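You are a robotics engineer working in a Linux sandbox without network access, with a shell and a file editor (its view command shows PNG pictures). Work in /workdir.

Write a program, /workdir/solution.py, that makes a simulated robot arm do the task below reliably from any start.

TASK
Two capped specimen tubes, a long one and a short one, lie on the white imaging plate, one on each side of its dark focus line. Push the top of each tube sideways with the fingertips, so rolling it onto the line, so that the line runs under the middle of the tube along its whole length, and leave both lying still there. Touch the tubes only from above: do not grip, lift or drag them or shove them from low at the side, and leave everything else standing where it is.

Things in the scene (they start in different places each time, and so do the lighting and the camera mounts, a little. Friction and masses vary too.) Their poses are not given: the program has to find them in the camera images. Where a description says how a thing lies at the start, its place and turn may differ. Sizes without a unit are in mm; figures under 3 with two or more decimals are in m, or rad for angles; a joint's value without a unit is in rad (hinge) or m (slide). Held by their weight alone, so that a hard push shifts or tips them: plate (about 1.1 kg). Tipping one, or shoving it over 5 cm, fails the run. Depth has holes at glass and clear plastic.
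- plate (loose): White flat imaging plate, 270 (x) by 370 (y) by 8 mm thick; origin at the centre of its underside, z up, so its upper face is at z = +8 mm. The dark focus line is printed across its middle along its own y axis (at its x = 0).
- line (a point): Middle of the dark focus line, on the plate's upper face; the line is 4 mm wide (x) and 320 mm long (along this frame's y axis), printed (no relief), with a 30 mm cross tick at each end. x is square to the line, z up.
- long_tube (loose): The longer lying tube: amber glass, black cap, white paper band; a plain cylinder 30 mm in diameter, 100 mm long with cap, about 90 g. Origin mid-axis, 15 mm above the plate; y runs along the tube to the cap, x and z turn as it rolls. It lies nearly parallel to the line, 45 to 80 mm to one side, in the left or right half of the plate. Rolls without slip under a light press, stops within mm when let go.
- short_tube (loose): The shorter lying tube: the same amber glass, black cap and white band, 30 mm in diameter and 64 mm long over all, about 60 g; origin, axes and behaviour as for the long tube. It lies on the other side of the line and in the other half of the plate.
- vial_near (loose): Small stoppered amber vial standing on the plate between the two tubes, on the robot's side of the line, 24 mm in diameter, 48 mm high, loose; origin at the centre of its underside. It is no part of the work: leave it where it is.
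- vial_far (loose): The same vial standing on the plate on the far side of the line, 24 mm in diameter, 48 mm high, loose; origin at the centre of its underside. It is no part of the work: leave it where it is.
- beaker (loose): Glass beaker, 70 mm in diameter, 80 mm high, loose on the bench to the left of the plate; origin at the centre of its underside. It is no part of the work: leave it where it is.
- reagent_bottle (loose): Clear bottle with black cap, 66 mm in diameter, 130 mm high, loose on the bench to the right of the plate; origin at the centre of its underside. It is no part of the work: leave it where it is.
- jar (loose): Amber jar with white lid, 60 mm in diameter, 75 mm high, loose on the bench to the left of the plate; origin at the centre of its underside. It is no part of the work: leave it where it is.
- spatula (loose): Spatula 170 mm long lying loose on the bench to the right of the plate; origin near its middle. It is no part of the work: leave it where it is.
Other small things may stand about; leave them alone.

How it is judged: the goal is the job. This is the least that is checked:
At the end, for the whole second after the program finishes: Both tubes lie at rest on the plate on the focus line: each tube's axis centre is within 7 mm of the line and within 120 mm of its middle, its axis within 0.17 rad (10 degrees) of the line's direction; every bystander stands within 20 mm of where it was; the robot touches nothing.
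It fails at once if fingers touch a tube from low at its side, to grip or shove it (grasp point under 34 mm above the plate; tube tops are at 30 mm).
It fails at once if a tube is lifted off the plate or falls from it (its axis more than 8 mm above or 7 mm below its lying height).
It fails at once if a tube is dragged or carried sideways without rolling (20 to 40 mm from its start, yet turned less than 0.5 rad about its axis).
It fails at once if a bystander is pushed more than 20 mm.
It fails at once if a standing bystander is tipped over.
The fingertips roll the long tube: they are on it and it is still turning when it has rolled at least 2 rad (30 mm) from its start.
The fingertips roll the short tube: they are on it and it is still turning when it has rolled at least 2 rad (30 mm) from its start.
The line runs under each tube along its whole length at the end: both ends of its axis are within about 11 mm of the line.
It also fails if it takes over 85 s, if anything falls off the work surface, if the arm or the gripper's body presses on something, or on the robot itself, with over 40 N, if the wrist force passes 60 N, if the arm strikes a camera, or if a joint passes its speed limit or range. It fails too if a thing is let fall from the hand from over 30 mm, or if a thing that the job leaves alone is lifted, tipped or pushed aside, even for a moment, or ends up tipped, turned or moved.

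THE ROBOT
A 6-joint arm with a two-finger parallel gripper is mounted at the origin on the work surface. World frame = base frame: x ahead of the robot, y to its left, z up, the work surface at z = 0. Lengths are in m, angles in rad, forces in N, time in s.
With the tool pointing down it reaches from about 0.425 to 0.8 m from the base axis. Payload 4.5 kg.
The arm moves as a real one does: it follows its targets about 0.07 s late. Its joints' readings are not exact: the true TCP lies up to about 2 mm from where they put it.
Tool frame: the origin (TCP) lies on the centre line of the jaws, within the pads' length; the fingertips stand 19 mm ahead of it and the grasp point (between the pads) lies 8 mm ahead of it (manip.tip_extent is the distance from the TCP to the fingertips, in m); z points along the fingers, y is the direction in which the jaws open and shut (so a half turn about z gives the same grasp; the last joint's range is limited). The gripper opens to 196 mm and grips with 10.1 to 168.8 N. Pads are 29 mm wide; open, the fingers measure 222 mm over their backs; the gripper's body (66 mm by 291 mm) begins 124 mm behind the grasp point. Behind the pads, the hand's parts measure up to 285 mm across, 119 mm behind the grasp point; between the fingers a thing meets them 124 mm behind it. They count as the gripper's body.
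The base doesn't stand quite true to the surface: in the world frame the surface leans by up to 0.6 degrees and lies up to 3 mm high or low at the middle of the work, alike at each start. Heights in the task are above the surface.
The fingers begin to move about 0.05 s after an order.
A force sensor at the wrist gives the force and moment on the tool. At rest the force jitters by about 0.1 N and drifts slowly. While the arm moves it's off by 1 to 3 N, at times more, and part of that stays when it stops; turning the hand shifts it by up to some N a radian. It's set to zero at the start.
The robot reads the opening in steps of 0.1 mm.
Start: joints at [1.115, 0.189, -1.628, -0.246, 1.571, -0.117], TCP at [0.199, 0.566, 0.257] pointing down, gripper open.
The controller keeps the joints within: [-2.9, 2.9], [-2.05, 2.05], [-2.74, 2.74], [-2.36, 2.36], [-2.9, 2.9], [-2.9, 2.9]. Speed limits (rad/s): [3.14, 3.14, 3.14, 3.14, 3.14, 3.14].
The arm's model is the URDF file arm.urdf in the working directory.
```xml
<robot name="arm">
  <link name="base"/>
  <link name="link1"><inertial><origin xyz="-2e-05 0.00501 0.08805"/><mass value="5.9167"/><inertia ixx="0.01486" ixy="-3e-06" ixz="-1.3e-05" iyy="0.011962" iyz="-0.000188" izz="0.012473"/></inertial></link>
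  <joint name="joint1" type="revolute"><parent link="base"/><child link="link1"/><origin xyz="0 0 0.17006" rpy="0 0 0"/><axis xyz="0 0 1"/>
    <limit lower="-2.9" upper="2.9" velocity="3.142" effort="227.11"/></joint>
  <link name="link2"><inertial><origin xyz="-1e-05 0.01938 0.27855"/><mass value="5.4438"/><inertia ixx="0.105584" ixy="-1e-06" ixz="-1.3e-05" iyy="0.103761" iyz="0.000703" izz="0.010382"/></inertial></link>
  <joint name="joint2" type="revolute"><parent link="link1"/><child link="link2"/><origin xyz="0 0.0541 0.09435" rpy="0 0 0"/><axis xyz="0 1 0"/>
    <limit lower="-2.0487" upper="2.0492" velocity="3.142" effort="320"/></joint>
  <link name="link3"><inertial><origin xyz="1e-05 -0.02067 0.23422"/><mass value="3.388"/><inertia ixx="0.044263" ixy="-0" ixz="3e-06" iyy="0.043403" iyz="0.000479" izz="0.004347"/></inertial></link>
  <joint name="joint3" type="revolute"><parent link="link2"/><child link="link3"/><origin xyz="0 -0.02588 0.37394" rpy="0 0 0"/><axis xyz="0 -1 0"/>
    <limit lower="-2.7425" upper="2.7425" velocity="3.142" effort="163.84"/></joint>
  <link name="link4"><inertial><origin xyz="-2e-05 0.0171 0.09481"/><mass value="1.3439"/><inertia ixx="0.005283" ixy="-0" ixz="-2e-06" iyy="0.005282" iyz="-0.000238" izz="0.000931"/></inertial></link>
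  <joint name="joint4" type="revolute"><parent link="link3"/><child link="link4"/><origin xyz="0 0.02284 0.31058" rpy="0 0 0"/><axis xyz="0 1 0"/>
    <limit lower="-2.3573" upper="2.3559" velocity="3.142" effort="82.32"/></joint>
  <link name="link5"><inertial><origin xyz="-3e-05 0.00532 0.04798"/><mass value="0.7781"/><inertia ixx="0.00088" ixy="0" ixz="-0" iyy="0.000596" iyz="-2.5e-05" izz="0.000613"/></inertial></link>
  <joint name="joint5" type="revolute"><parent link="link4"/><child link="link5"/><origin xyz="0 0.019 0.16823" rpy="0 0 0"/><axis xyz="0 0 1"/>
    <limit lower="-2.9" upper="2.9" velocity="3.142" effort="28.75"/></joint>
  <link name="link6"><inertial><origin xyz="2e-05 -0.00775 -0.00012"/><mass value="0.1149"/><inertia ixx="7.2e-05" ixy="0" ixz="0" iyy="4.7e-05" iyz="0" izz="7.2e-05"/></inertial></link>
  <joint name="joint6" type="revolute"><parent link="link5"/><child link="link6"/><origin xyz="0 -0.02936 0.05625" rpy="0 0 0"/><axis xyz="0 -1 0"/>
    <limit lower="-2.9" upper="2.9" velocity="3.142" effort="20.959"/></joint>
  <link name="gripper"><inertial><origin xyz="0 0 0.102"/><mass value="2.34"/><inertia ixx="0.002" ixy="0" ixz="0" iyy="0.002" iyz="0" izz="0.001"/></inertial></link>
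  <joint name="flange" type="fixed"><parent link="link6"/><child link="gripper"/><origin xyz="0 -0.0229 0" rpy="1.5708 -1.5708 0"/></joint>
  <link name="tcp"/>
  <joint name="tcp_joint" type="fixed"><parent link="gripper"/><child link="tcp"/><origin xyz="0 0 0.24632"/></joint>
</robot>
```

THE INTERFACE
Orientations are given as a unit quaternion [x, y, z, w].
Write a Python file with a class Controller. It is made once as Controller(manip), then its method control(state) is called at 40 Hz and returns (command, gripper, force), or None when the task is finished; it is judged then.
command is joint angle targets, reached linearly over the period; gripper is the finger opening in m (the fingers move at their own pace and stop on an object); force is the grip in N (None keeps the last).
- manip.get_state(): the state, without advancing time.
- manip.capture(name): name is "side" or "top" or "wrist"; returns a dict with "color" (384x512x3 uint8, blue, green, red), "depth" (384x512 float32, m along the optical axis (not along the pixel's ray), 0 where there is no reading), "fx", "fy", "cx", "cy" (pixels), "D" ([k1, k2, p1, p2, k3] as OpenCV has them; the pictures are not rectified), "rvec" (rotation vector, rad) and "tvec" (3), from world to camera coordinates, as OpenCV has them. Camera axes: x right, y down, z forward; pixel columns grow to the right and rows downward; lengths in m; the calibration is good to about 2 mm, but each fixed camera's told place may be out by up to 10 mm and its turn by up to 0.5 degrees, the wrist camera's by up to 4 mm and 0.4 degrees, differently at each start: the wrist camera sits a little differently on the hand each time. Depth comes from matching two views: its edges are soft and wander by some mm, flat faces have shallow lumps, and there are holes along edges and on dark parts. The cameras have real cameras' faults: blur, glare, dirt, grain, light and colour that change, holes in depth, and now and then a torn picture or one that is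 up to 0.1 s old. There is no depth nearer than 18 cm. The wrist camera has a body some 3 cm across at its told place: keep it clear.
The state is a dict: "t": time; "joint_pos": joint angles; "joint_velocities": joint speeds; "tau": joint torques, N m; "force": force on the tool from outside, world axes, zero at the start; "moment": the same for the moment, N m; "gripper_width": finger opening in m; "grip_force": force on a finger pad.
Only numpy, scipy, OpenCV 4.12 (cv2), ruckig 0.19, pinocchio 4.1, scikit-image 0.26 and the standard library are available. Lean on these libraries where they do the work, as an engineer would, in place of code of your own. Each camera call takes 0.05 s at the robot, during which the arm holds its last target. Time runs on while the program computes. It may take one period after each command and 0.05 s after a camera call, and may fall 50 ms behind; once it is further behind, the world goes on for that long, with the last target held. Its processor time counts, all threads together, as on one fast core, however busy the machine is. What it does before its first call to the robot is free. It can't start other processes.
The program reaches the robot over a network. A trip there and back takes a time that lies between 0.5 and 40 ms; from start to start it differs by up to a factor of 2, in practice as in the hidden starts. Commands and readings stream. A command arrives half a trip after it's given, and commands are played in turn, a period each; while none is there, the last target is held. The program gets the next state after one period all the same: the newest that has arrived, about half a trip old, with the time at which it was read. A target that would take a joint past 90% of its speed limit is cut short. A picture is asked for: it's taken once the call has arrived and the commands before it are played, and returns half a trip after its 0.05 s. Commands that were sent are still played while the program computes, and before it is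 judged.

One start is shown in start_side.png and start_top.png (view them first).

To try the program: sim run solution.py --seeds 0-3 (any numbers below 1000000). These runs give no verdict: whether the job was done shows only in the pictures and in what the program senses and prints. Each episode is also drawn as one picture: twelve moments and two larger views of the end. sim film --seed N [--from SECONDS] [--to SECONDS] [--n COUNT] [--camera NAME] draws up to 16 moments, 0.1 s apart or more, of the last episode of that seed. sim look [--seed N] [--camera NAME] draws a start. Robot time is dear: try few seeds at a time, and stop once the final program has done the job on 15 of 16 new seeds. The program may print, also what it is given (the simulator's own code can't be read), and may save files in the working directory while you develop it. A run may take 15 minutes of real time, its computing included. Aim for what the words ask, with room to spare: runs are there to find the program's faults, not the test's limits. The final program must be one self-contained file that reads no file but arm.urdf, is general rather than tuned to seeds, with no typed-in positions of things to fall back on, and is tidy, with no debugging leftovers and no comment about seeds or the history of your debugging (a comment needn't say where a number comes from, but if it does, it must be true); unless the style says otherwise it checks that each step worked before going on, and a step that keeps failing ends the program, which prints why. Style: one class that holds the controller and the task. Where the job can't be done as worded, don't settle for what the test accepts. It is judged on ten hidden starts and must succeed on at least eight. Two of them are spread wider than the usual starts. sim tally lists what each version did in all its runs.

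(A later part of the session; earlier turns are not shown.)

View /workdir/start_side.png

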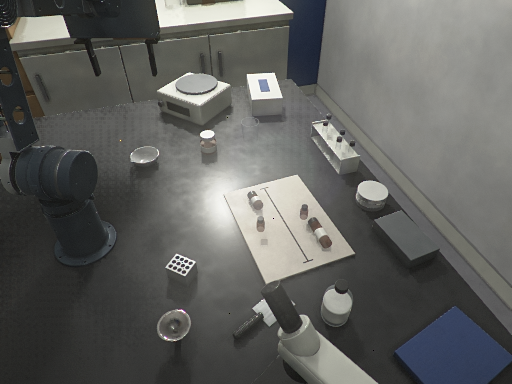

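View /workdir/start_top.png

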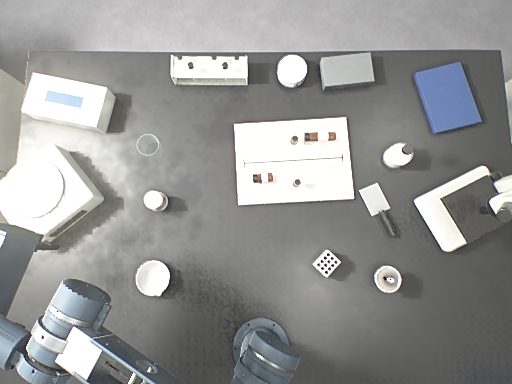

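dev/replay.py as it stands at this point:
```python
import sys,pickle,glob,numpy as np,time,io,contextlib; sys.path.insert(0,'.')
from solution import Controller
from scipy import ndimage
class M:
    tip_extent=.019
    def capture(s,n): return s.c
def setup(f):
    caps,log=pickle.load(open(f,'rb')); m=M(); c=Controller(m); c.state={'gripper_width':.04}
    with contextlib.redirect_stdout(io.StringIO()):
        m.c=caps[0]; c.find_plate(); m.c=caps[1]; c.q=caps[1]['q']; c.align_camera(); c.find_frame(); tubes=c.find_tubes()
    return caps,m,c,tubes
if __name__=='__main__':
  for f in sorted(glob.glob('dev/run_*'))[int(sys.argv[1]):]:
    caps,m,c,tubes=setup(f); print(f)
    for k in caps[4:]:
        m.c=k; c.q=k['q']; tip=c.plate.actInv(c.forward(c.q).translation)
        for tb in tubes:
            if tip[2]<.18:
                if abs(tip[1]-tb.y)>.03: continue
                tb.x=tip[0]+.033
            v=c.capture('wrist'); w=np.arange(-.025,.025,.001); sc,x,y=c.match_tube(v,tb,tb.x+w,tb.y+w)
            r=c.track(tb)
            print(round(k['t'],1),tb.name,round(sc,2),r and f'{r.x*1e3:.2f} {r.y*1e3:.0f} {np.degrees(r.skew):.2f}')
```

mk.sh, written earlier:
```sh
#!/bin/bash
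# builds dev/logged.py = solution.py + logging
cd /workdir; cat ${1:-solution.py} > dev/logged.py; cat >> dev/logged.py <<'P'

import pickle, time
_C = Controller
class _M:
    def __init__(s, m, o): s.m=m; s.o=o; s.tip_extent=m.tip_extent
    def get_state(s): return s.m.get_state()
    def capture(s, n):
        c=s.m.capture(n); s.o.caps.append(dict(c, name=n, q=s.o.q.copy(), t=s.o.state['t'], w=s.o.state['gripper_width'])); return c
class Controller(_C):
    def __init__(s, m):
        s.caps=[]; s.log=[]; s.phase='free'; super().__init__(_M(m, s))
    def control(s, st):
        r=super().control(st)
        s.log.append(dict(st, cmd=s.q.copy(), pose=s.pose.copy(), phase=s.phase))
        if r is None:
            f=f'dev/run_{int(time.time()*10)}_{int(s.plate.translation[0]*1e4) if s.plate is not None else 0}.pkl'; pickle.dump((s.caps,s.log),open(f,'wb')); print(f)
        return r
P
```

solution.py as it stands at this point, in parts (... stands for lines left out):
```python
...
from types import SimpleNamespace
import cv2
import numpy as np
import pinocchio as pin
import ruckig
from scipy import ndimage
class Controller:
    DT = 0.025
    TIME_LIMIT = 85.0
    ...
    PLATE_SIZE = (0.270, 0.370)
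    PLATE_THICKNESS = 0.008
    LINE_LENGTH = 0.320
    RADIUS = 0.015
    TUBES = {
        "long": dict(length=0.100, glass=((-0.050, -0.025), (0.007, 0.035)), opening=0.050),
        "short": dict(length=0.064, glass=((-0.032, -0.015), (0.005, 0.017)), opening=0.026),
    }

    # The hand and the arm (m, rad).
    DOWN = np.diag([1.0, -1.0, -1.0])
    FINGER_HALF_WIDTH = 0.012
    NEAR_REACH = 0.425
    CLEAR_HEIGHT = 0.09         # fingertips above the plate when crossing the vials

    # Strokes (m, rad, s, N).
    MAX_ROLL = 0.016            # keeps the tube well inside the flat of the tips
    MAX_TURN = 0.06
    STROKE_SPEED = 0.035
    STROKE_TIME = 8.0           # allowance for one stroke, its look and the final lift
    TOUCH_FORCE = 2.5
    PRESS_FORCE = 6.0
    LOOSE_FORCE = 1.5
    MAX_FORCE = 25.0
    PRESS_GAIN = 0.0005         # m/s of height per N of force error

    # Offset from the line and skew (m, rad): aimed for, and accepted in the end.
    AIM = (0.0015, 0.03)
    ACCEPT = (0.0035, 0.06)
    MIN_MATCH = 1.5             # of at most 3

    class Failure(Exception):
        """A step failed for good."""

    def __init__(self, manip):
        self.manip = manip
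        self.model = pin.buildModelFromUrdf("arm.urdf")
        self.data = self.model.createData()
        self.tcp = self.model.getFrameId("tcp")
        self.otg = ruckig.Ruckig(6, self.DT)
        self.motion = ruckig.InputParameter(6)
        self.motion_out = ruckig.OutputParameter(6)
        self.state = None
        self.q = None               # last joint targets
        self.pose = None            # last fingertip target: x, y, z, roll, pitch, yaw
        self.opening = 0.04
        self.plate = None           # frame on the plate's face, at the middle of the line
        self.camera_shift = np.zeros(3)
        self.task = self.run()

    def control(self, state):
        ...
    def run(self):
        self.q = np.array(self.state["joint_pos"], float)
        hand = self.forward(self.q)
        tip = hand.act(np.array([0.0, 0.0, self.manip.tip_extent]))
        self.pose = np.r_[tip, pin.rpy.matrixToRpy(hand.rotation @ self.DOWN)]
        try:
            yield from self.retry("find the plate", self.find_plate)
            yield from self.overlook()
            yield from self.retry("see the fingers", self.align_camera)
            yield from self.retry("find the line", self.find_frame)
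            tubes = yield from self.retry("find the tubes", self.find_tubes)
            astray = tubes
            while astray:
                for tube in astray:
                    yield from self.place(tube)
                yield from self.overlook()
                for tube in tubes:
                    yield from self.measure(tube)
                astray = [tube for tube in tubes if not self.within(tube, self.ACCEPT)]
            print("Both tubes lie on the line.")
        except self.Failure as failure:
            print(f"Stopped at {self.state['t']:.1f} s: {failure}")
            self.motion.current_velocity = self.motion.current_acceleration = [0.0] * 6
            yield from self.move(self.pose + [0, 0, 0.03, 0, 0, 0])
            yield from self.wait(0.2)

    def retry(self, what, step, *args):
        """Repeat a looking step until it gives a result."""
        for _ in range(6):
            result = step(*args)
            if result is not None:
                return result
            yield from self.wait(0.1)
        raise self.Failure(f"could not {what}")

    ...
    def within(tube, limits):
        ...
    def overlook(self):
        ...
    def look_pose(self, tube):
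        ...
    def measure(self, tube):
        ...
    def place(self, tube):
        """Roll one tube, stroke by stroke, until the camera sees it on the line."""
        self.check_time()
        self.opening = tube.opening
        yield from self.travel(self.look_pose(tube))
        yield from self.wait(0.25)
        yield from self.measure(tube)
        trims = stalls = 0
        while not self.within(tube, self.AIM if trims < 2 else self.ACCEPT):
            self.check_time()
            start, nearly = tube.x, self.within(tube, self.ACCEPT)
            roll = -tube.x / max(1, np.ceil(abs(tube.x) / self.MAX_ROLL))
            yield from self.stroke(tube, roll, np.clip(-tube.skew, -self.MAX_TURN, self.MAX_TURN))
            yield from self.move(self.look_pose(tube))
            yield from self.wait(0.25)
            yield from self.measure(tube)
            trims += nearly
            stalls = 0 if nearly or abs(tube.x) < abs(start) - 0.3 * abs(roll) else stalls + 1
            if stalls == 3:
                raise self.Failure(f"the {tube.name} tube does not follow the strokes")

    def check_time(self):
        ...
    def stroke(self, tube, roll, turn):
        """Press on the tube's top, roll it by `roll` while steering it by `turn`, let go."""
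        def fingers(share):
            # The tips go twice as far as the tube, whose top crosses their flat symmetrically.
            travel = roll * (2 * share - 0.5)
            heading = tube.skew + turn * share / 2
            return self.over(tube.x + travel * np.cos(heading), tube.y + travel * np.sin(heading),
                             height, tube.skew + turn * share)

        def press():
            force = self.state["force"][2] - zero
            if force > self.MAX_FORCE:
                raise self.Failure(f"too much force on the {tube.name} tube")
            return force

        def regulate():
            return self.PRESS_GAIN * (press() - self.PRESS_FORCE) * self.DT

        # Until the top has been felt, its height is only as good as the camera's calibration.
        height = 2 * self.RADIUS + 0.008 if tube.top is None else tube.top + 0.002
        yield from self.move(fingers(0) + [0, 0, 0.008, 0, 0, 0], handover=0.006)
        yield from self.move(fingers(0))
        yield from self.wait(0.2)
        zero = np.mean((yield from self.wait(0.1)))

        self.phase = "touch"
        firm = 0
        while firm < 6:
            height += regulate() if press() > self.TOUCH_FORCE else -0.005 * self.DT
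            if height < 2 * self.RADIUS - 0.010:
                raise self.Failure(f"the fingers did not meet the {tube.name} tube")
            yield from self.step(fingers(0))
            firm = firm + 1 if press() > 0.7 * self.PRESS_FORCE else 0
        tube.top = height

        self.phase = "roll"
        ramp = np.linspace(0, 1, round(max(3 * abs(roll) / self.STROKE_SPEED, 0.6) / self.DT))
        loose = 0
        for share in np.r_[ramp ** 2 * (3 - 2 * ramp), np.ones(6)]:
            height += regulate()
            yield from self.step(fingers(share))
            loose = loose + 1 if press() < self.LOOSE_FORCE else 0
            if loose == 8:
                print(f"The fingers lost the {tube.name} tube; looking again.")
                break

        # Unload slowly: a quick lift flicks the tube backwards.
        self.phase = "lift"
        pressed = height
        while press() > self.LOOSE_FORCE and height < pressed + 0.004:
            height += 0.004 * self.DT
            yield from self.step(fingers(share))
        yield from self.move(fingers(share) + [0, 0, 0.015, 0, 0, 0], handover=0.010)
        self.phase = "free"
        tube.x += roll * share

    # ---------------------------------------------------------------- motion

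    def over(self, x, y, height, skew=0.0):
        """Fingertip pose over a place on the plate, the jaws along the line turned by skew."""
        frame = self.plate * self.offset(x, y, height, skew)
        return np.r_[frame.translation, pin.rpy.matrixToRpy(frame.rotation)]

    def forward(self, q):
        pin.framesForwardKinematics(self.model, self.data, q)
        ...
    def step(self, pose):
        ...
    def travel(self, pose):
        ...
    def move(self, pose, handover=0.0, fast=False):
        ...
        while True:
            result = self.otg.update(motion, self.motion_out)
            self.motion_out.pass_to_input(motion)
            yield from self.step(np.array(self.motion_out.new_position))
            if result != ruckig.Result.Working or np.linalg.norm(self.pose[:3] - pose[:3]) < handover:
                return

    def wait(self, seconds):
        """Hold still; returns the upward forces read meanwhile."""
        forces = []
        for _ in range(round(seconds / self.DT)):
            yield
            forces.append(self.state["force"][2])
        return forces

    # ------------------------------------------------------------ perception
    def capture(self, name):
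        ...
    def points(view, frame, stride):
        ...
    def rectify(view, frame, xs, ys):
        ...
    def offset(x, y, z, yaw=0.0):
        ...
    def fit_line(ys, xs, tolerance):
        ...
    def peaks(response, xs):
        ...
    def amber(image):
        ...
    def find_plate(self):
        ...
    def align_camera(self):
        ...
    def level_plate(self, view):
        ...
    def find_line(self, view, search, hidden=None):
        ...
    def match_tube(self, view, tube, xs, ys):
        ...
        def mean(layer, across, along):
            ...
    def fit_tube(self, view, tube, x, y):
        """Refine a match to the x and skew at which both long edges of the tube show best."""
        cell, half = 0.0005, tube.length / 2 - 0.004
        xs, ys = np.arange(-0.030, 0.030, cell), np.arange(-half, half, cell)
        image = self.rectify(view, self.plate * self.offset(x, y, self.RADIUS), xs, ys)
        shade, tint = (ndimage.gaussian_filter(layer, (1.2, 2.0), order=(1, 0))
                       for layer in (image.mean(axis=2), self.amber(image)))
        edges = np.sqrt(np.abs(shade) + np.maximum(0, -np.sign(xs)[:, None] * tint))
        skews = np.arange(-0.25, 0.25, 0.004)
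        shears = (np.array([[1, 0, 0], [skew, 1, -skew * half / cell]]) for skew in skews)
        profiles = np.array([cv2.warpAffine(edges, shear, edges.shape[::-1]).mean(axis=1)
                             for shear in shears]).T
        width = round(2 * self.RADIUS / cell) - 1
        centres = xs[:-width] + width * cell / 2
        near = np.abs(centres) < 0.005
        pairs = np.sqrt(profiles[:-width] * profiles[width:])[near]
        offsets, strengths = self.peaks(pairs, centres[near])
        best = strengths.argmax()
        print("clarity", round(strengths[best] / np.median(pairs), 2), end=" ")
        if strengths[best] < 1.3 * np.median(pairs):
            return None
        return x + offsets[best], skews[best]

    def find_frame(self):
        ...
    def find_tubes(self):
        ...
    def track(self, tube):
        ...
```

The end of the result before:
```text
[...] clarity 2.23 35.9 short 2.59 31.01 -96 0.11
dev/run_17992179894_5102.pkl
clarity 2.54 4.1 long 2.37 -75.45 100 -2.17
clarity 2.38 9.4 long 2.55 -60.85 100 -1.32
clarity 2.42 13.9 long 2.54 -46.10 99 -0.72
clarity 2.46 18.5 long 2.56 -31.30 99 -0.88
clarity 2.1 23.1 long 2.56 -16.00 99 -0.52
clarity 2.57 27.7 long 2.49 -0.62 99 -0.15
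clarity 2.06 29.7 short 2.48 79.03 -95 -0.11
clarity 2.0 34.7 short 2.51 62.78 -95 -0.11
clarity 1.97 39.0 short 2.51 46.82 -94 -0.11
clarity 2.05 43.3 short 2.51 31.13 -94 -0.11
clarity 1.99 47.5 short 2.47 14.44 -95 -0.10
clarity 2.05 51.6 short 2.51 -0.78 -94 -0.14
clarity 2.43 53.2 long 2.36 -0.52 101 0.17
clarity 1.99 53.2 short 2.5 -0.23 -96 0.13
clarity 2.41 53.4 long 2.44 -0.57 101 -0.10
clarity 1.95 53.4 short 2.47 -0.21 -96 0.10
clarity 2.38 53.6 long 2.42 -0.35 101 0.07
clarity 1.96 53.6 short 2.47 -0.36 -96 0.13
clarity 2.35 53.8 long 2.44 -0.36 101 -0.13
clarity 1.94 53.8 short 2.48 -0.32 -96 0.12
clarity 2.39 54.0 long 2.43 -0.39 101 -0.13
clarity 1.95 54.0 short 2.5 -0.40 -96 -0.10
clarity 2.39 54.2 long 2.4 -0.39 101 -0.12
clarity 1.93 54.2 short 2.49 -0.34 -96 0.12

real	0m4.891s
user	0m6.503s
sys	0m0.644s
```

```bash
cd /workdir; python3 - <<'E'
import re
s=open('solution.py').read()
def rep(a,b):
    global s
    assert s.count(a)==1,a
    s=s.replace(a,b)
rep("np.abs(shade) + np.maximum(0,","np.abs(shade) + 3 * np.maximum(0,")
s=re.sub(r' *self\.phase = .*\n','',s)
s=re.sub(r' *print\(("clarity"|"finger"|"plane"|np\.round).*\n','',s)
rep('''        """Repeat a looking step until it gives a result."""
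        for _ in range(6):
            result = step(*args)
            if result is not None:
                return result
            yield from self.wait(0.1)
''','''        """Repeat a looking step until it gives a result, shifting the view past dirt and glare."""
        for attempt in range(6):
            if attempt in (2, 4):
                yaw = self.pose[5]
                yield from self.move(self.pose + [-0.012 * np.cos(yaw), -0.012 * np.sin(yaw), 0.02, 0, 0, 0])
                yield from self.wait(0.25)
            result = step(*args)
            if result is not None:
                return result
            yield from self.wait(0.1)
''')
rep("2 * self.RADIUS + 0.008 if","2 * self.RADIUS + 0.010 if")
rep("2 * self.RADIUS - 0.010:","2 * self.RADIUS - 0.012:")
rep("MIN_MATCH = 1.5 ","MIN_MATCH = 1.3 ")
rep("STROKE_TIME = 8.0           # allowance for one stroke, its look and the final lift","STROKE_TIME = 10.0          # allowance for one stroke and the looks after it")
rep("FINGER_HALF_WIDTH = 0.012\n","FINGER_HALF_WIDTH = 0.012   # to the fingers' front face, as the wrist camera sees it\n")
open('solution.py','w').write(s)
E
python3 dev/replay.py 0 | awk '/dev/{printf "\n"} !/dev/{printf "%s/%s  ",$4,$6}'; echo; dev/mk.sh; sim run dev/logged.py --seeds 6,22,34
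```

```text

-40.18/-1.06  -28.93/-0.11  -16.33/-1.27  -16.42/-1.47  -10.46/-0.10  -2.12/-0.11  -1.99/-0.11  -2.11/0.11  -1.98/-0.10  -1.85/-0.13  
-55.58/-0.12  -42.02/-0.10  -28.55/0.10  -14.48/-0.10  -0.81/-0.35  63.96/-0.80  47.73/-0.11  31.75/0.11  15.59/0.11  -0.02/-0.07  
-45.21/-0.82  -30.86/0.15  -15.82/0.11  -15.61/0.06  -15.79/0.18  -15.72/0.10  -15.78/0.13  -15.69/0.09  
-54.88/2.16  -41.62/0.13  -27.90/-0.14  -14.23/-0.53  -0.75/-0.13  46.15/-2.41  30.48/-0.11  14.70/-0.12  14.67/0.09  14.68/-0.11  14.71/-0.11  14.66/-0.12  14.63/-0.13  
-63.70/2.11  -48.30/-0.10  -36.47/0.17  -24.93/0.07  -12.81/-0.12  -0.65/-0.05  46.65/-2.41  30.90/0.11  30.91/0.11  30.88/0.11  30.89/0.11  30.94/0.11  30.97/0.11  
-75.52/-2.17  -60.91/-1.32  -46.18/-0.72  -31.36/-0.88  -16.00/-0.52  -0.65/-0.15  78.93/-0.11  62.78/-0.11  46.80/-0.11  31.05/-0.11  14.25/-0.10  -0.79/-0.14  -0.86/-0.06  -0.61/-0.10  -0.92/-0.55  -0.75/-0.13  -0.82/-0.16  -0.76/-0.10  -0.74/-0.13  -0.84/-0.10  -0.66/-0.13  -0.89/-0.10  -0.66/-0.12  -0.91/-0.11  
seed 6: ran (47.87 s)
  peaks (forces smoothed over 0.04 s; joint_speed as a share of its limit): {'wrist_N': 10.85, 'joint_speed': 0.4}
  printed:
      3.8 s  long tube: -45.2 mm from the line, +95.0 mm along it, skew -0.8 deg
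     11.1 s  long tube: -30.9 mm from the line, +95.0 mm along it, skew -0.1 deg
     15.6 s  long tube: -16.0 mm from the line, +95.0 mm along it, skew -0.1 deg
     20.2 s  long tube: -0.4 mm from the line, +94.0 mm along it, skew +0.1 deg
     22.3 s  short tube: +69.1 mm from the line, -104.0 mm along it, skew +2.2 deg
     28.8 s  short tube: +55.1 mm from the line, -104.0 mm along it, skew +0.1 deg
     32.8 s  short tube: +41.1 mm from the line, -104.0 mm along it, skew +0.1 deg
     36.9 s  short tube: +27.1 mm from the line, -103.0 mm along it, skew -0.1 deg
     40.9 s  short tube: +12.8 mm from the line, -103.0 mm along it, skew -0.1 deg
     44.9 s  short tube: -0.2 mm from the line, -103.0 mm along it, skew +0.1 deg
     46.4 s  long tube: -0.7 mm from the line, +96.0 mm along it, skew +0.1 deg
     46.4 s  short tube: -0.2 mm from the line, -102.0 mm along it, skew -0.1 deg
    Both tubes lie on the line.
    dev/run_17992182148_4550.pkl
seed 22: ran (47.33 s, 0.06 s of it while the program computed)
  peaks (forces smoothed over 0.04 s; joint_speed as a share of its limit): {'wrist_N': 10.8, 'joint_speed': 0.38}
  printed:
      3.7 s  long tube: -63.7 mm from the line, +102.0 mm along it, skew +1.9 deg
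     10.3 s  long tube: -48.3 mm from the line, +102.0 mm along it, skew +0.1 deg
     14.7 s  long tube: -36.8 mm from the line, +102.0 mm along it, skew -0.1 deg
     19.0 s  long tube: -24.8 mm from the line, +102.0 mm along it, skew -0.2 deg
     23.3 s  long tube: -13.0 mm from the line, +102.0 mm along it, skew -0.1 deg
     27.7 s  long tube: -1.0 mm from the line, +102.0 mm along it, skew +0.2 deg
     29.7 s  short tube: +46.7 mm from the line, -97.0 mm along it, skew -2.4 deg
     35.7 s  short tube: +30.8 mm from the line, -96.0 mm along it, skew -0.1 deg
     40.0 s  short tube: +15.1 mm from the line, -96.0 mm along it, skew +0.1 deg
     44.2 s  short tube: -0.1 mm from the line, -95.0 mm along it, skew +0.1 deg
     45.8 s  long tube: -0.8 mm from the line, +104.0 mm along it, skew +0.1 deg
     45.8 s  short tube: -0.2 mm from the line, -95.0 mm along it, skew -0.1 deg
    Both tubes lie on the line.
    dev/run_17992182121_4898.pkl
seed 34: ran (49.1 s, 0.1 s of it while the program computed)
  peaks (forces smoothed over 0.04 s; joint_speed as a share of its limit): {'wrist_N': 11.04, 'joint_speed': 0.36}
  printed:
      4.1 s  long tube: -62.7 mm from the line, +98.0 mm along it, skew +2.3 deg
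     10.8 s  long tube: -47.4 mm from the line, +99.0 mm along it, skew +2.0 deg
     15.5 s  long tube: -31.4 mm from the line, +99.0 mm along it, skew +1.7 deg
     20.2 s  long tube: -15.5 mm from the line, +99.0 mm along it, skew +1.5 deg
     24.8 s  long tube: -0.7 mm from the line, +99.0 mm along it, skew +1.6 deg
     26.8 s  short tube: +63.7 mm from the line, -89.0 mm along it, skew +1.3 deg
     33.1 s  short tube: +47.4 mm from the line, -89.0 mm along it, skew +0.1 deg
     37.5 s  short tube: +31.4 mm from the line, -89.0 mm along it, skew +0.1 deg
     41.8 s  short tube: +14.9 mm from the line, -89.0 mm along it, skew -0.1 deg
     46.0 s  short tube: -0.4 mm from the line, -88.0 mm along it, skew +0.1 deg
     47.6 s  long tube: -0.8 mm from the line, +101.0 mm along it, skew +1.5 deg
     47.6 s  short tube: -0.6 mm from the line, -89.0 mm along it, skew -0.1 deg
    Both tubes lie on the line.
    dev/run_17992182190_5027.pkl
seed 6 drawn, picture: /workdir/pics/film_11_6.png
seed 22 drawn, picture: /workdir/pics/film_11_22.png
seed 34 drawn, picture: /workdir/pics/film_11_34.png
3 run
```

```bash
cd /workdir; cat > dev/s5.py <<'E'
import sys; sys.path.insert(0,'dev')
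from replay import *
import cv2, pinocchio as pin
np.set_printoptions(suppress=True,linewidth=200,precision=2)
fs=sorted(glob.glob('dev/run_*')); rows=[]
for f in fs[1:]:
    caps,m,c,tubes=setup(f); log=pickle.load(open(f,'rb'))[1]; print(f,c.plate.rotation[:,2]*57.3)
    R=c.plate.rotation
    F=np.array([l['force'] for l in log])@R; Mo=np.array([l['moment'] for l in log])@R; P=np.array([c.plate.actInv(l['pose'][:3]) for l in log]); t=np.array([l['t'] for l in log])
    low=(F[:,2]>4)&(P[:,2]<.04); lab,n=ndimage.label(ndimage.binary_closing(low,iterations=8)); out=[]
    for sl in ndimage.find_objects(lab):
        a,b=sl[0].start,sl[0].stop
        if b-a<20: continue
        z=slice(a-16,a-6); res=[]
        for w in (slice(a+2,a+8),slice(a+20,b-8)):
            dF=F[w].mean(0)-F[z].mean(0); dM=Mo[w].mean(0)-Mo[z].mean(0)
            res+=[dM[0]/dF[2]*1e3,(dM[0]-.24*dF[1])/dF[2]*1e3]
        print(f'  t={t[a]:.1f} y={P[a,1]*1e3:.0f} h={P[a+5,2]*1e3:.1f} minF={F[a+4:b-8,2].min():.1f}',np.round(res))
    if f in fs[-3:]:
        ims=[]
        for k in (caps[2],caps[-1]):
            m.c=k;c.q=k['q']; ims.append(c.rectify(c.capture('wrist'),c.plate,np.arange(-.11,.11,.0006),np.arange(-.2,.2,.0006)))
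        rows.append(np.hstack(ims+[np.abs(ims[0]-ims[1])*2]))
cv2.imwrite('/tmp/a.png',np.clip(np.vstack(rows),0,255).astype('u1'))
E
python3 dev/s5.py
```

View /tmp/a.png

```text
dev/run_17992176505_5813.pkl [-0.03 -0.67 57.3 ]
  t=6.9 y=91 h=27.9 minF=5.4 [ 32.  -2. -23.  -3.]
  t=11.3 y=92 h=28.0 minF=5.6 [ 47.   9.  -0. -10.]
  t=15.8 y=92 h=27.8 minF=5.6 [ 36. -15.  -5. -26.]
  t=20.2 y=92 h=27.9 minF=5.2 [44.  6. 10.  1.]
  t=24.7 y=92 h=27.8 minF=5.4 [ 30.  -3. -23.  -8.]
  t=32.5 y=-106 h=29.3 minF=5.8 [ 31.  -9. -46. -20.]
  t=36.9 y=-104 h=29.2 minF=6.0 [ 31.   8. -55. -20.]
  t=41.3 y=-104 h=29.3 minF=6.1 [ 35.  -6. -48.  -9.]
  t=45.6 y=-103 h=29.2 minF=6.0 [ 37.   6. -55. -28.]
dev/run_17992179446_4551.pkl [ 0.06 -0.74 57.3 ]
  t=7.6 y=95 h=24.1 minF=5.7 [-73. -40. -28. -26.]
  t=12.2 y=95 h=24.1 minF=5.4 [-79. -36. -33. -24.]
dev/run_17992179678_5935.pkl [-0.36 -0.58 57.3 ]
  t=7.4 y=100 h=26.9 minF=5.1 [63. 25. 12.  5.]
  t=12.0 y=101 h=26.7 minF=5.0 [74. 39. 24. 23.]
  t=16.5 y=101 h=26.7 minF=5.4 [ 30.  37. -20.  22.]
  t=21.1 y=101 h=26.5 minF=5.0 [74. 31. 23. 11.]
  t=29.4 y=-98 h=27.2 minF=5.9 [ 53.  19. -10.   3.]
  t=33.7 y=-97 h=27.5 minF=5.6 [ 53.   4. -42. -14.]
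dev/run_17992179687_4894.pkl [-0.33 -0.57 57.3 ]
  t=6.8 y=102 h=28.9 minF=5.4 [34. 31.  1.  1.]
  t=11.5 y=102 h=28.7 minF=5.8 [26. 17. -1. 13.]
  t=15.8 y=102 h=28.8 minF=5.5 [ 26.  22. -12.   2.]
  t=20.1 y=102 h=28.6 minF=5.3 [ 12.  29. -32.  11.]
  t=24.4 y=102 h=28.6 minF=5.6 [ 24.  -6. -21. -16.]
  t=32.2 y=-97 h=29.4 minF=5.9 [ 60.  20. -13.  -6.]
dev/run_17992179894_5102.pkl [ 0.05 -0.34 57.3 ]
  t=6.3 y=100 h=32.3 minF=5.4 [-14.  14.   0.  15.]
  t=10.8 y=100 h=32.1 minF=6.3 [-15.  38.  -2.  29.]
  t=15.4 y=99 h=32.1 minF=6.4 [-17.  27.  -6.  29.]
  t=19.9 y=99 h=32.2 minF=6.0 [-14.  41.  18.  39.]
  t=24.5 y=99 h=32.3 minF=5.9 [-14.  28.  35.  40.]
  t=31.9 y=-95 h=32.8 minF=6.0 [61. 32. 25. 26.]
  t=36.2 y=-94 h=32.7 minF=5.9 [54. 32. 36. 32.]
  t=40.5 y=-94 h=32.6 minF=6.3 [54. 15. 34. 23.]
  t=44.8 y=-94 h=32.7 minF=6.2 [74. 37. 42. 24.]
  t=49.0 y=-95 h=32.7 minF=6.1 [53. 17.  5. 16.]
dev/run_17992182121_4898.pkl [-0.33 -0.57 57.3 ]
  t=7.2 y=102 h=28.9 minF=5.1 [37.  7.  2. -6.]
  t=11.9 y=102 h=28.9 minF=5.3 [26. 21. -6.  8.]
  t=16.2 y=102 h=28.6 minF=5.3 [  5.  14. -27.   6.]
  t=20.5 y=102 h=28.7 minF=5.5 [24.  7. -5.  0.]
  t=24.8 y=102 h=28.7 minF=5.0 [24. 12. -8.  5.]
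  t=33.0 y=-97 h=29.4 minF=6.0 [ 60.  15. -12. -15.]
  t=37.2 y=-96 h=29.5 minF=6.0 [ 62.   6. -45.  -3.]
  t=41.5 y=-96 h=29.6 minF=6.0 [ 63.  11. -51. -10.]
dev/run_17992182148_4550.pkl [ 0.06 -0.74 57.3 ]
  t=8.0 y=95 h=24.1 minF=5.6 [-73. -33. -38. -18.]
  t=12.6 y=95 h=24.1 minF=5.2 [-72. -33. -29. -32.]
  t=17.1 y=95 h=24.0 minF=5.4 [-53. -39.  -0. -20.]
  t=26.2 y=-104 h=26.1 minF=5.8 [ 14.  -7. -14. -10.]
  t=30.3 y=-104 h=26.1 minF=5.5 [ 31.  24. -43.   2.]
  t=34.4 y=-104 h=25.9 minF=6.0 [ 14. -17. -39. -23.]
  t=38.4 y=-103 h=26.0 minF=5.5 [ 33.  -4. -46. -24.]
  t=42.4 y=-103 h=26.0 minF=5.8 [ 37.   5. -56. -12.]
dev/run_17992182190_5027.pkl [-0.09 -0.42 57.3 ]
  t=7.7 y=98 h=27.4 minF=5.5 [ 2. 21. 16. 20.]
  t=12.3 y=99 h=27.3 minF=5.1 [42. 37. 81. 27.]
  t=17.0 y=99 h=27.3 minF=4.6 [ 4. 32. 72. 43.]
  t=21.7 y=99 h=27.2 minF=5.2 [ 3. 14. 57. 37.]
  t=30.4 y=-89 h=27.8 minF=5.3 [86. 37. -9. 25.]
  t=34.7 y=-89 h=27.7 minF=5.7 [ 66.  38. -53.   6.]
  t=39.1 y=-89 h=27.8 minF=5.0 [ 70.  25. -49.   0.]
  t=43.4 y=-89 h=27.8 minF=5.3 [ 73.  33. -42.  14.]
```

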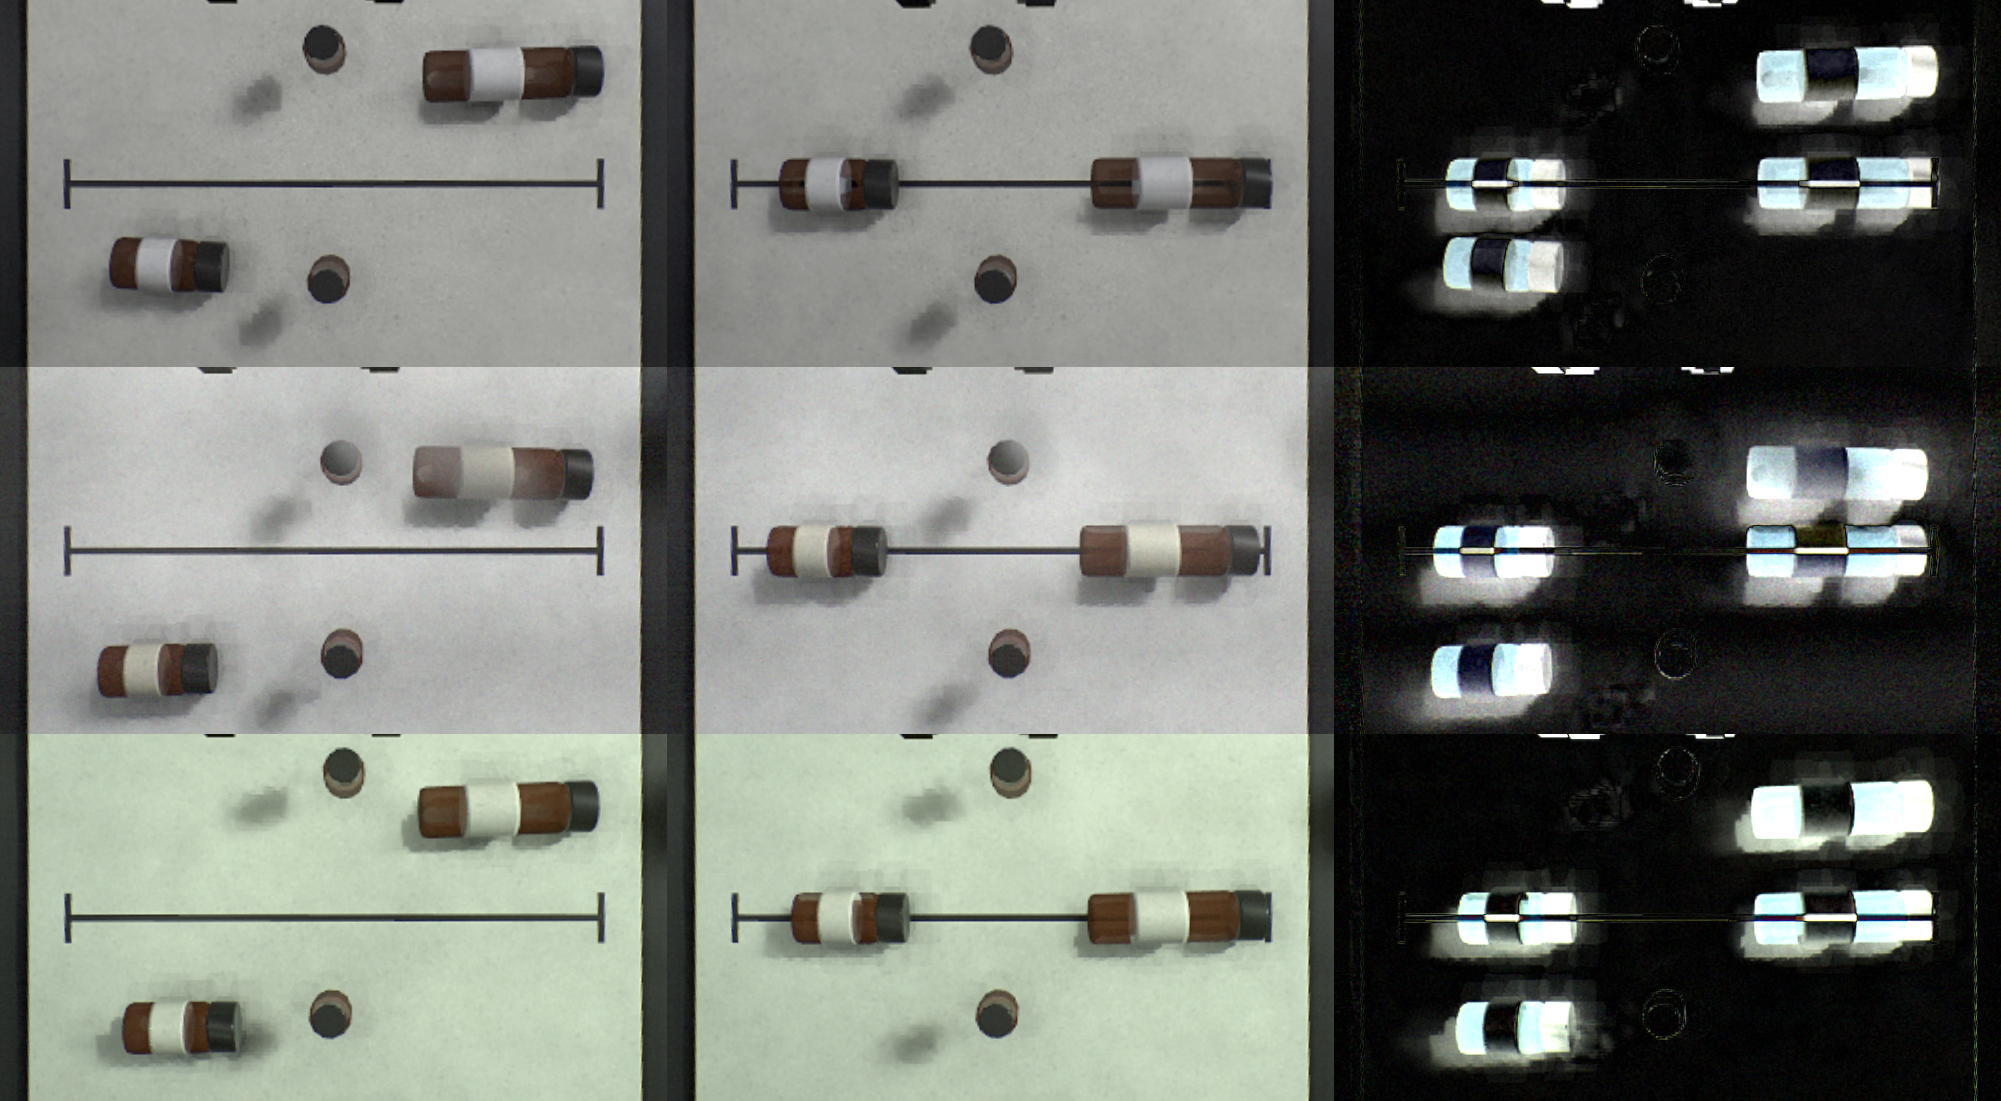

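```bash
cd /workdir; python3 - <<'E'
s=open('solution.py').read()
def rep(a,b):
    global s
    assert s.count(a)==1,a
    s=s.replace(a,b)
rep("    NEAR_REACH =","    SENSOR_TO_TIP = 0.25\n    NEAR_REACH =")
rep("per N of force error\n","per N of force error\n    LEVEL_GAIN = 0.1            # rad of hand tilt per m that the load lies off centre\n")
rep("        self.camera_shift = np.zeros(3)\n","        self.camera_shift = np.zeros(3)\n        self.tilt = 0.0             # of the hand, so that both fingers share the load\n")
rep("""            astray = tubes
            while astray:
""","""            astray = tubes
            for _ in range(3):
""")
rep("""            print("Both tubes lie on the line.")
""","""                if not astray:
                    print("Both tubes lie on the line.")
                    return
            raise self.Failure(f"the {astray[0].name} tube does not settle on the line")
""")
rep("""        while not self.within(tube, self.AIM if trims < 2 else self.ACCEPT):""","""        while trims < 2 and not self.within(tube, self.AIM):""")
rep("nearly = tube.x, self.within(tube, self.ACCEPT)","nearly = tube.x, abs(tube.x) < self.ACCEPT[0]")
rep("""            force = self.state["force"][2] - zero
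""","""            force = self.load()[0] - zero[0]
""")
rep("zero = np.mean((yield from self.wait(0.1)))","zero = np.mean((yield from self.wait(0.1)), axis=0)")
rep("        loose = 0\n","        loose, loads = 0, []\n")
rep("            loose = loose + 1","            loads.append(self.load() - zero)\n            loose = loose + 1")
rep("""        tube.x += roll * share
""","""        tube.x += roll * share

        # One finger alone rolls the tube but cannot steer it: tilt the hand to even the load.
        force, moment = np.mean(loads, axis=0)
        self.tilt += self.LEVEL_GAIN * np.clip(moment / max(force, self.PRESS_FORCE), -0.04, 0.04)

    def load(self):
        \"\"\"Force out of the plate, and moment about the rolling direction at the fingertips.\"\"\"
        force, moment = (np.asarray(self.state[key]) @ self.plate.rotation for key in ("force", "moment"))
        return np.array([force[2], moment[0] - self.SENSOR_TO_TIP * force[1]])
""")
rep("pin.rpy.matrixToRpy(frame.rotation)]","pin.rpy.matrixToRpy(frame.rotation) + [self.tilt, 0, 0]]")
rep('''    def wait(self, seconds):
        """Hold still; returns the upward forces read meanwhile."""
        forces = []
        for _ in range(round(seconds / self.DT)):
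            yield
            forces.append(self.state["force"][2])
        return forces
''','''    def wait(self, seconds):
        for _ in range(round(seconds / self.DT)):
            yield
''')
rep("""        zero = np.mean((yield from self.wait(0.1)), axis=0)
""","""        zero = np.zeros(2)
        for _ in range(4):
            yield
            zero += self.load() / 4
""")
open('solution.py','w').write(s)
E
dev/mk.sh; sim run dev/logged.py --seeds 34,11; sed -i 's/for f in fs\[1:\]/for f in fs[-2:]/' dev/s5.py; python3 dev/s5.py
```

```text
seed 34: ran (52.47 s, 0.1 s of it while the program computed)
  peaks (forces smoothed over 0.04 s; joint_speed as a share of its limit): {'wrist_N': 10.88, 'joint_speed': 0.36}
  printed:
      4.0 s  long tube: -62.9 mm from the line, +98.0 mm along it, skew +2.4 deg
     10.7 s  long tube: -47.5 mm from the line, +99.0 mm along it, skew +2.0 deg
     15.4 s  long tube: -32.0 mm from the line, +99.0 mm along it, skew +0.1 deg
     19.6 s  long tube: -21.7 mm from the line, +99.0 mm along it, skew +0.1 deg
     23.8 s  long tube: -11.4 mm from the line, +99.0 mm along it, skew -0.1 deg
     28.0 s  long tube: -0.6 mm from the line, +99.0 mm along it, skew +0.2 deg
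     30.0 s  short tube: +63.7 mm from the line, -89.0 mm along it, skew +1.3 deg
     36.4 s  short tube: +47.5 mm from the line, -89.0 mm along it, skew -0.1 deg
     40.8 s  short tube: +31.4 mm from the line, -89.0 mm along it, skew +0.1 deg
     45.1 s  short tube: +14.9 mm from the line, -89.0 mm along it, skew +0.1 deg
     49.3 s  short tube: -0.4 mm from the line, -89.0 mm along it, skew -0.1 deg
     50.9 s  long tube: -0.7 mm from the line, +101.0 mm along it, skew +0.1 deg
     50.9 s  short tube: -0.5 mm from the line, -89.0 mm along it, skew -0.2 deg
    Both tubes lie on the line.
    dev/run_17992183542_5029.pkl
seed 11: ran (55.44 s)
  peaks (forces smoothed over 0.04 s; joint_speed as a share of its limit): {'wrist_N': 11.55, 'joint_speed': 0.37}
  printed:
      4.1 s  long tube: -75.5 mm from the line, +101.0 mm along it, skew -2.2 deg
      9.8 s  long tube: -61.2 mm from the line, +101.0 mm along it, skew -1.0 deg
     14.3 s  long tube: -46.0 mm from the line, +100.0 mm along it, skew +0.1 deg
     18.9 s  long tube: -31.0 mm from the line, +100.0 mm along it, skew -0.2 deg
     23.5 s  long tube: -15.7 mm from the line, +100.0 mm along it, skew -0.1 deg
     28.1 s  long tube: -0.6 mm from the line, +100.0 mm along it, skew +0.1 deg
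     30.1 s  short tube: +78.9 mm from the line, -94.0 mm along it, skew -0.1 deg
     35.5 s  short tube: +62.8 mm from the line, -93.0 mm along it, skew -0.1 deg
     39.8 s  short tube: +46.9 mm from the line, -93.0 mm along it, skew -0.1 deg
     44.0 s  short tube: +31.1 mm from the line, -93.0 mm along it, skew +0.1 deg
     48.3 s  short tube: +14.4 mm from the line, -94.0 mm along it, skew -0.1 deg
     52.4 s  short tube: -0.4 mm from the line, -94.0 mm along it, skew +0.1 deg
     53.9 s  long tube: -0.9 mm from the line, +102.0 mm along it, skew -0.1 deg
     53.9 s  short tube: -0.4 mm from the line, -95.0 mm along it, skew -0.1 deg
    Both tubes lie on the line.
    dev/run_17992183559_5096.pkl
seed 11 drawn, picture: /workdir/pics/film_13_11.png
seed 34 drawn, picture: /workdir/pics/film_13_34.png
2 run
dev/run_17992183542_5029.pkl [-0.09 -0.39 57.3 ]
  t=7.6 y=98 h=27.5 minF=4.9 [ 3. 20. 22. 23.]
  t=12.2 y=99 h=27.2 minF=5.4 [-0. 14. 15.  5.]
  t=16.9 y=99 h=27.2 minF=5.1 [-26.   5.  -6.   9.]
  t=21.1 y=99 h=27.2 minF=4.8 [-32. -10. -24.  -7.]
  t=25.3 y=99 h=27.1 minF=5.1 [-8.  1. 21.  2.]
  t=33.6 y=-89 h=27.7 minF=5.6 [ 72.  12. -12.   5.]
  t=38.0 y=-89 h=27.6 minF=5.4 [ 55.   3. -61. -19.]
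  t=42.3 y=-89 h=27.7 minF=5.4 [ 72.  11. -55. -12.]
  t=46.6 y=-89 h=27.7 minF=5.0 [ 75.  15. -50. -21.]
dev/run_17992183559_5096.pkl [ 0.05 -0.34 57.3 ]
  t=6.7 y=100 h=32.2 minF=5.6 [-17.  10.   1.  26.]
  t=11.3 y=100 h=32.2 minF=5.0 [-41.  -8.  17.  -3.]
  t=15.8 y=99 h=32.2 minF=6.1 [-36.  15.   7.  18.]
  t=20.4 y=99 h=32.2 minF=5.5 [-61. -27.   3. -22.]
  t=24.9 y=99 h=32.0 minF=5.9 [-33.  19.  39.  29.]
  t=32.7 y=-95 h=32.8 minF=6.2 [ 15. -13. -27. -17.]
  t=37.0 y=-94 h=32.6 minF=5.8 [ 49.  -2.   3. -14.]
  t=41.3 y=-94 h=32.7 minF=6.1 [ 49.  17. -14.  -7.]
  t=45.6 y=-94 h=32.7 minF=5.6 [ 51.  13.  -2. -11.]
  t=49.8 y=-95 h=32.7 minF=5.5 [54. 22. -1. 17.]
```

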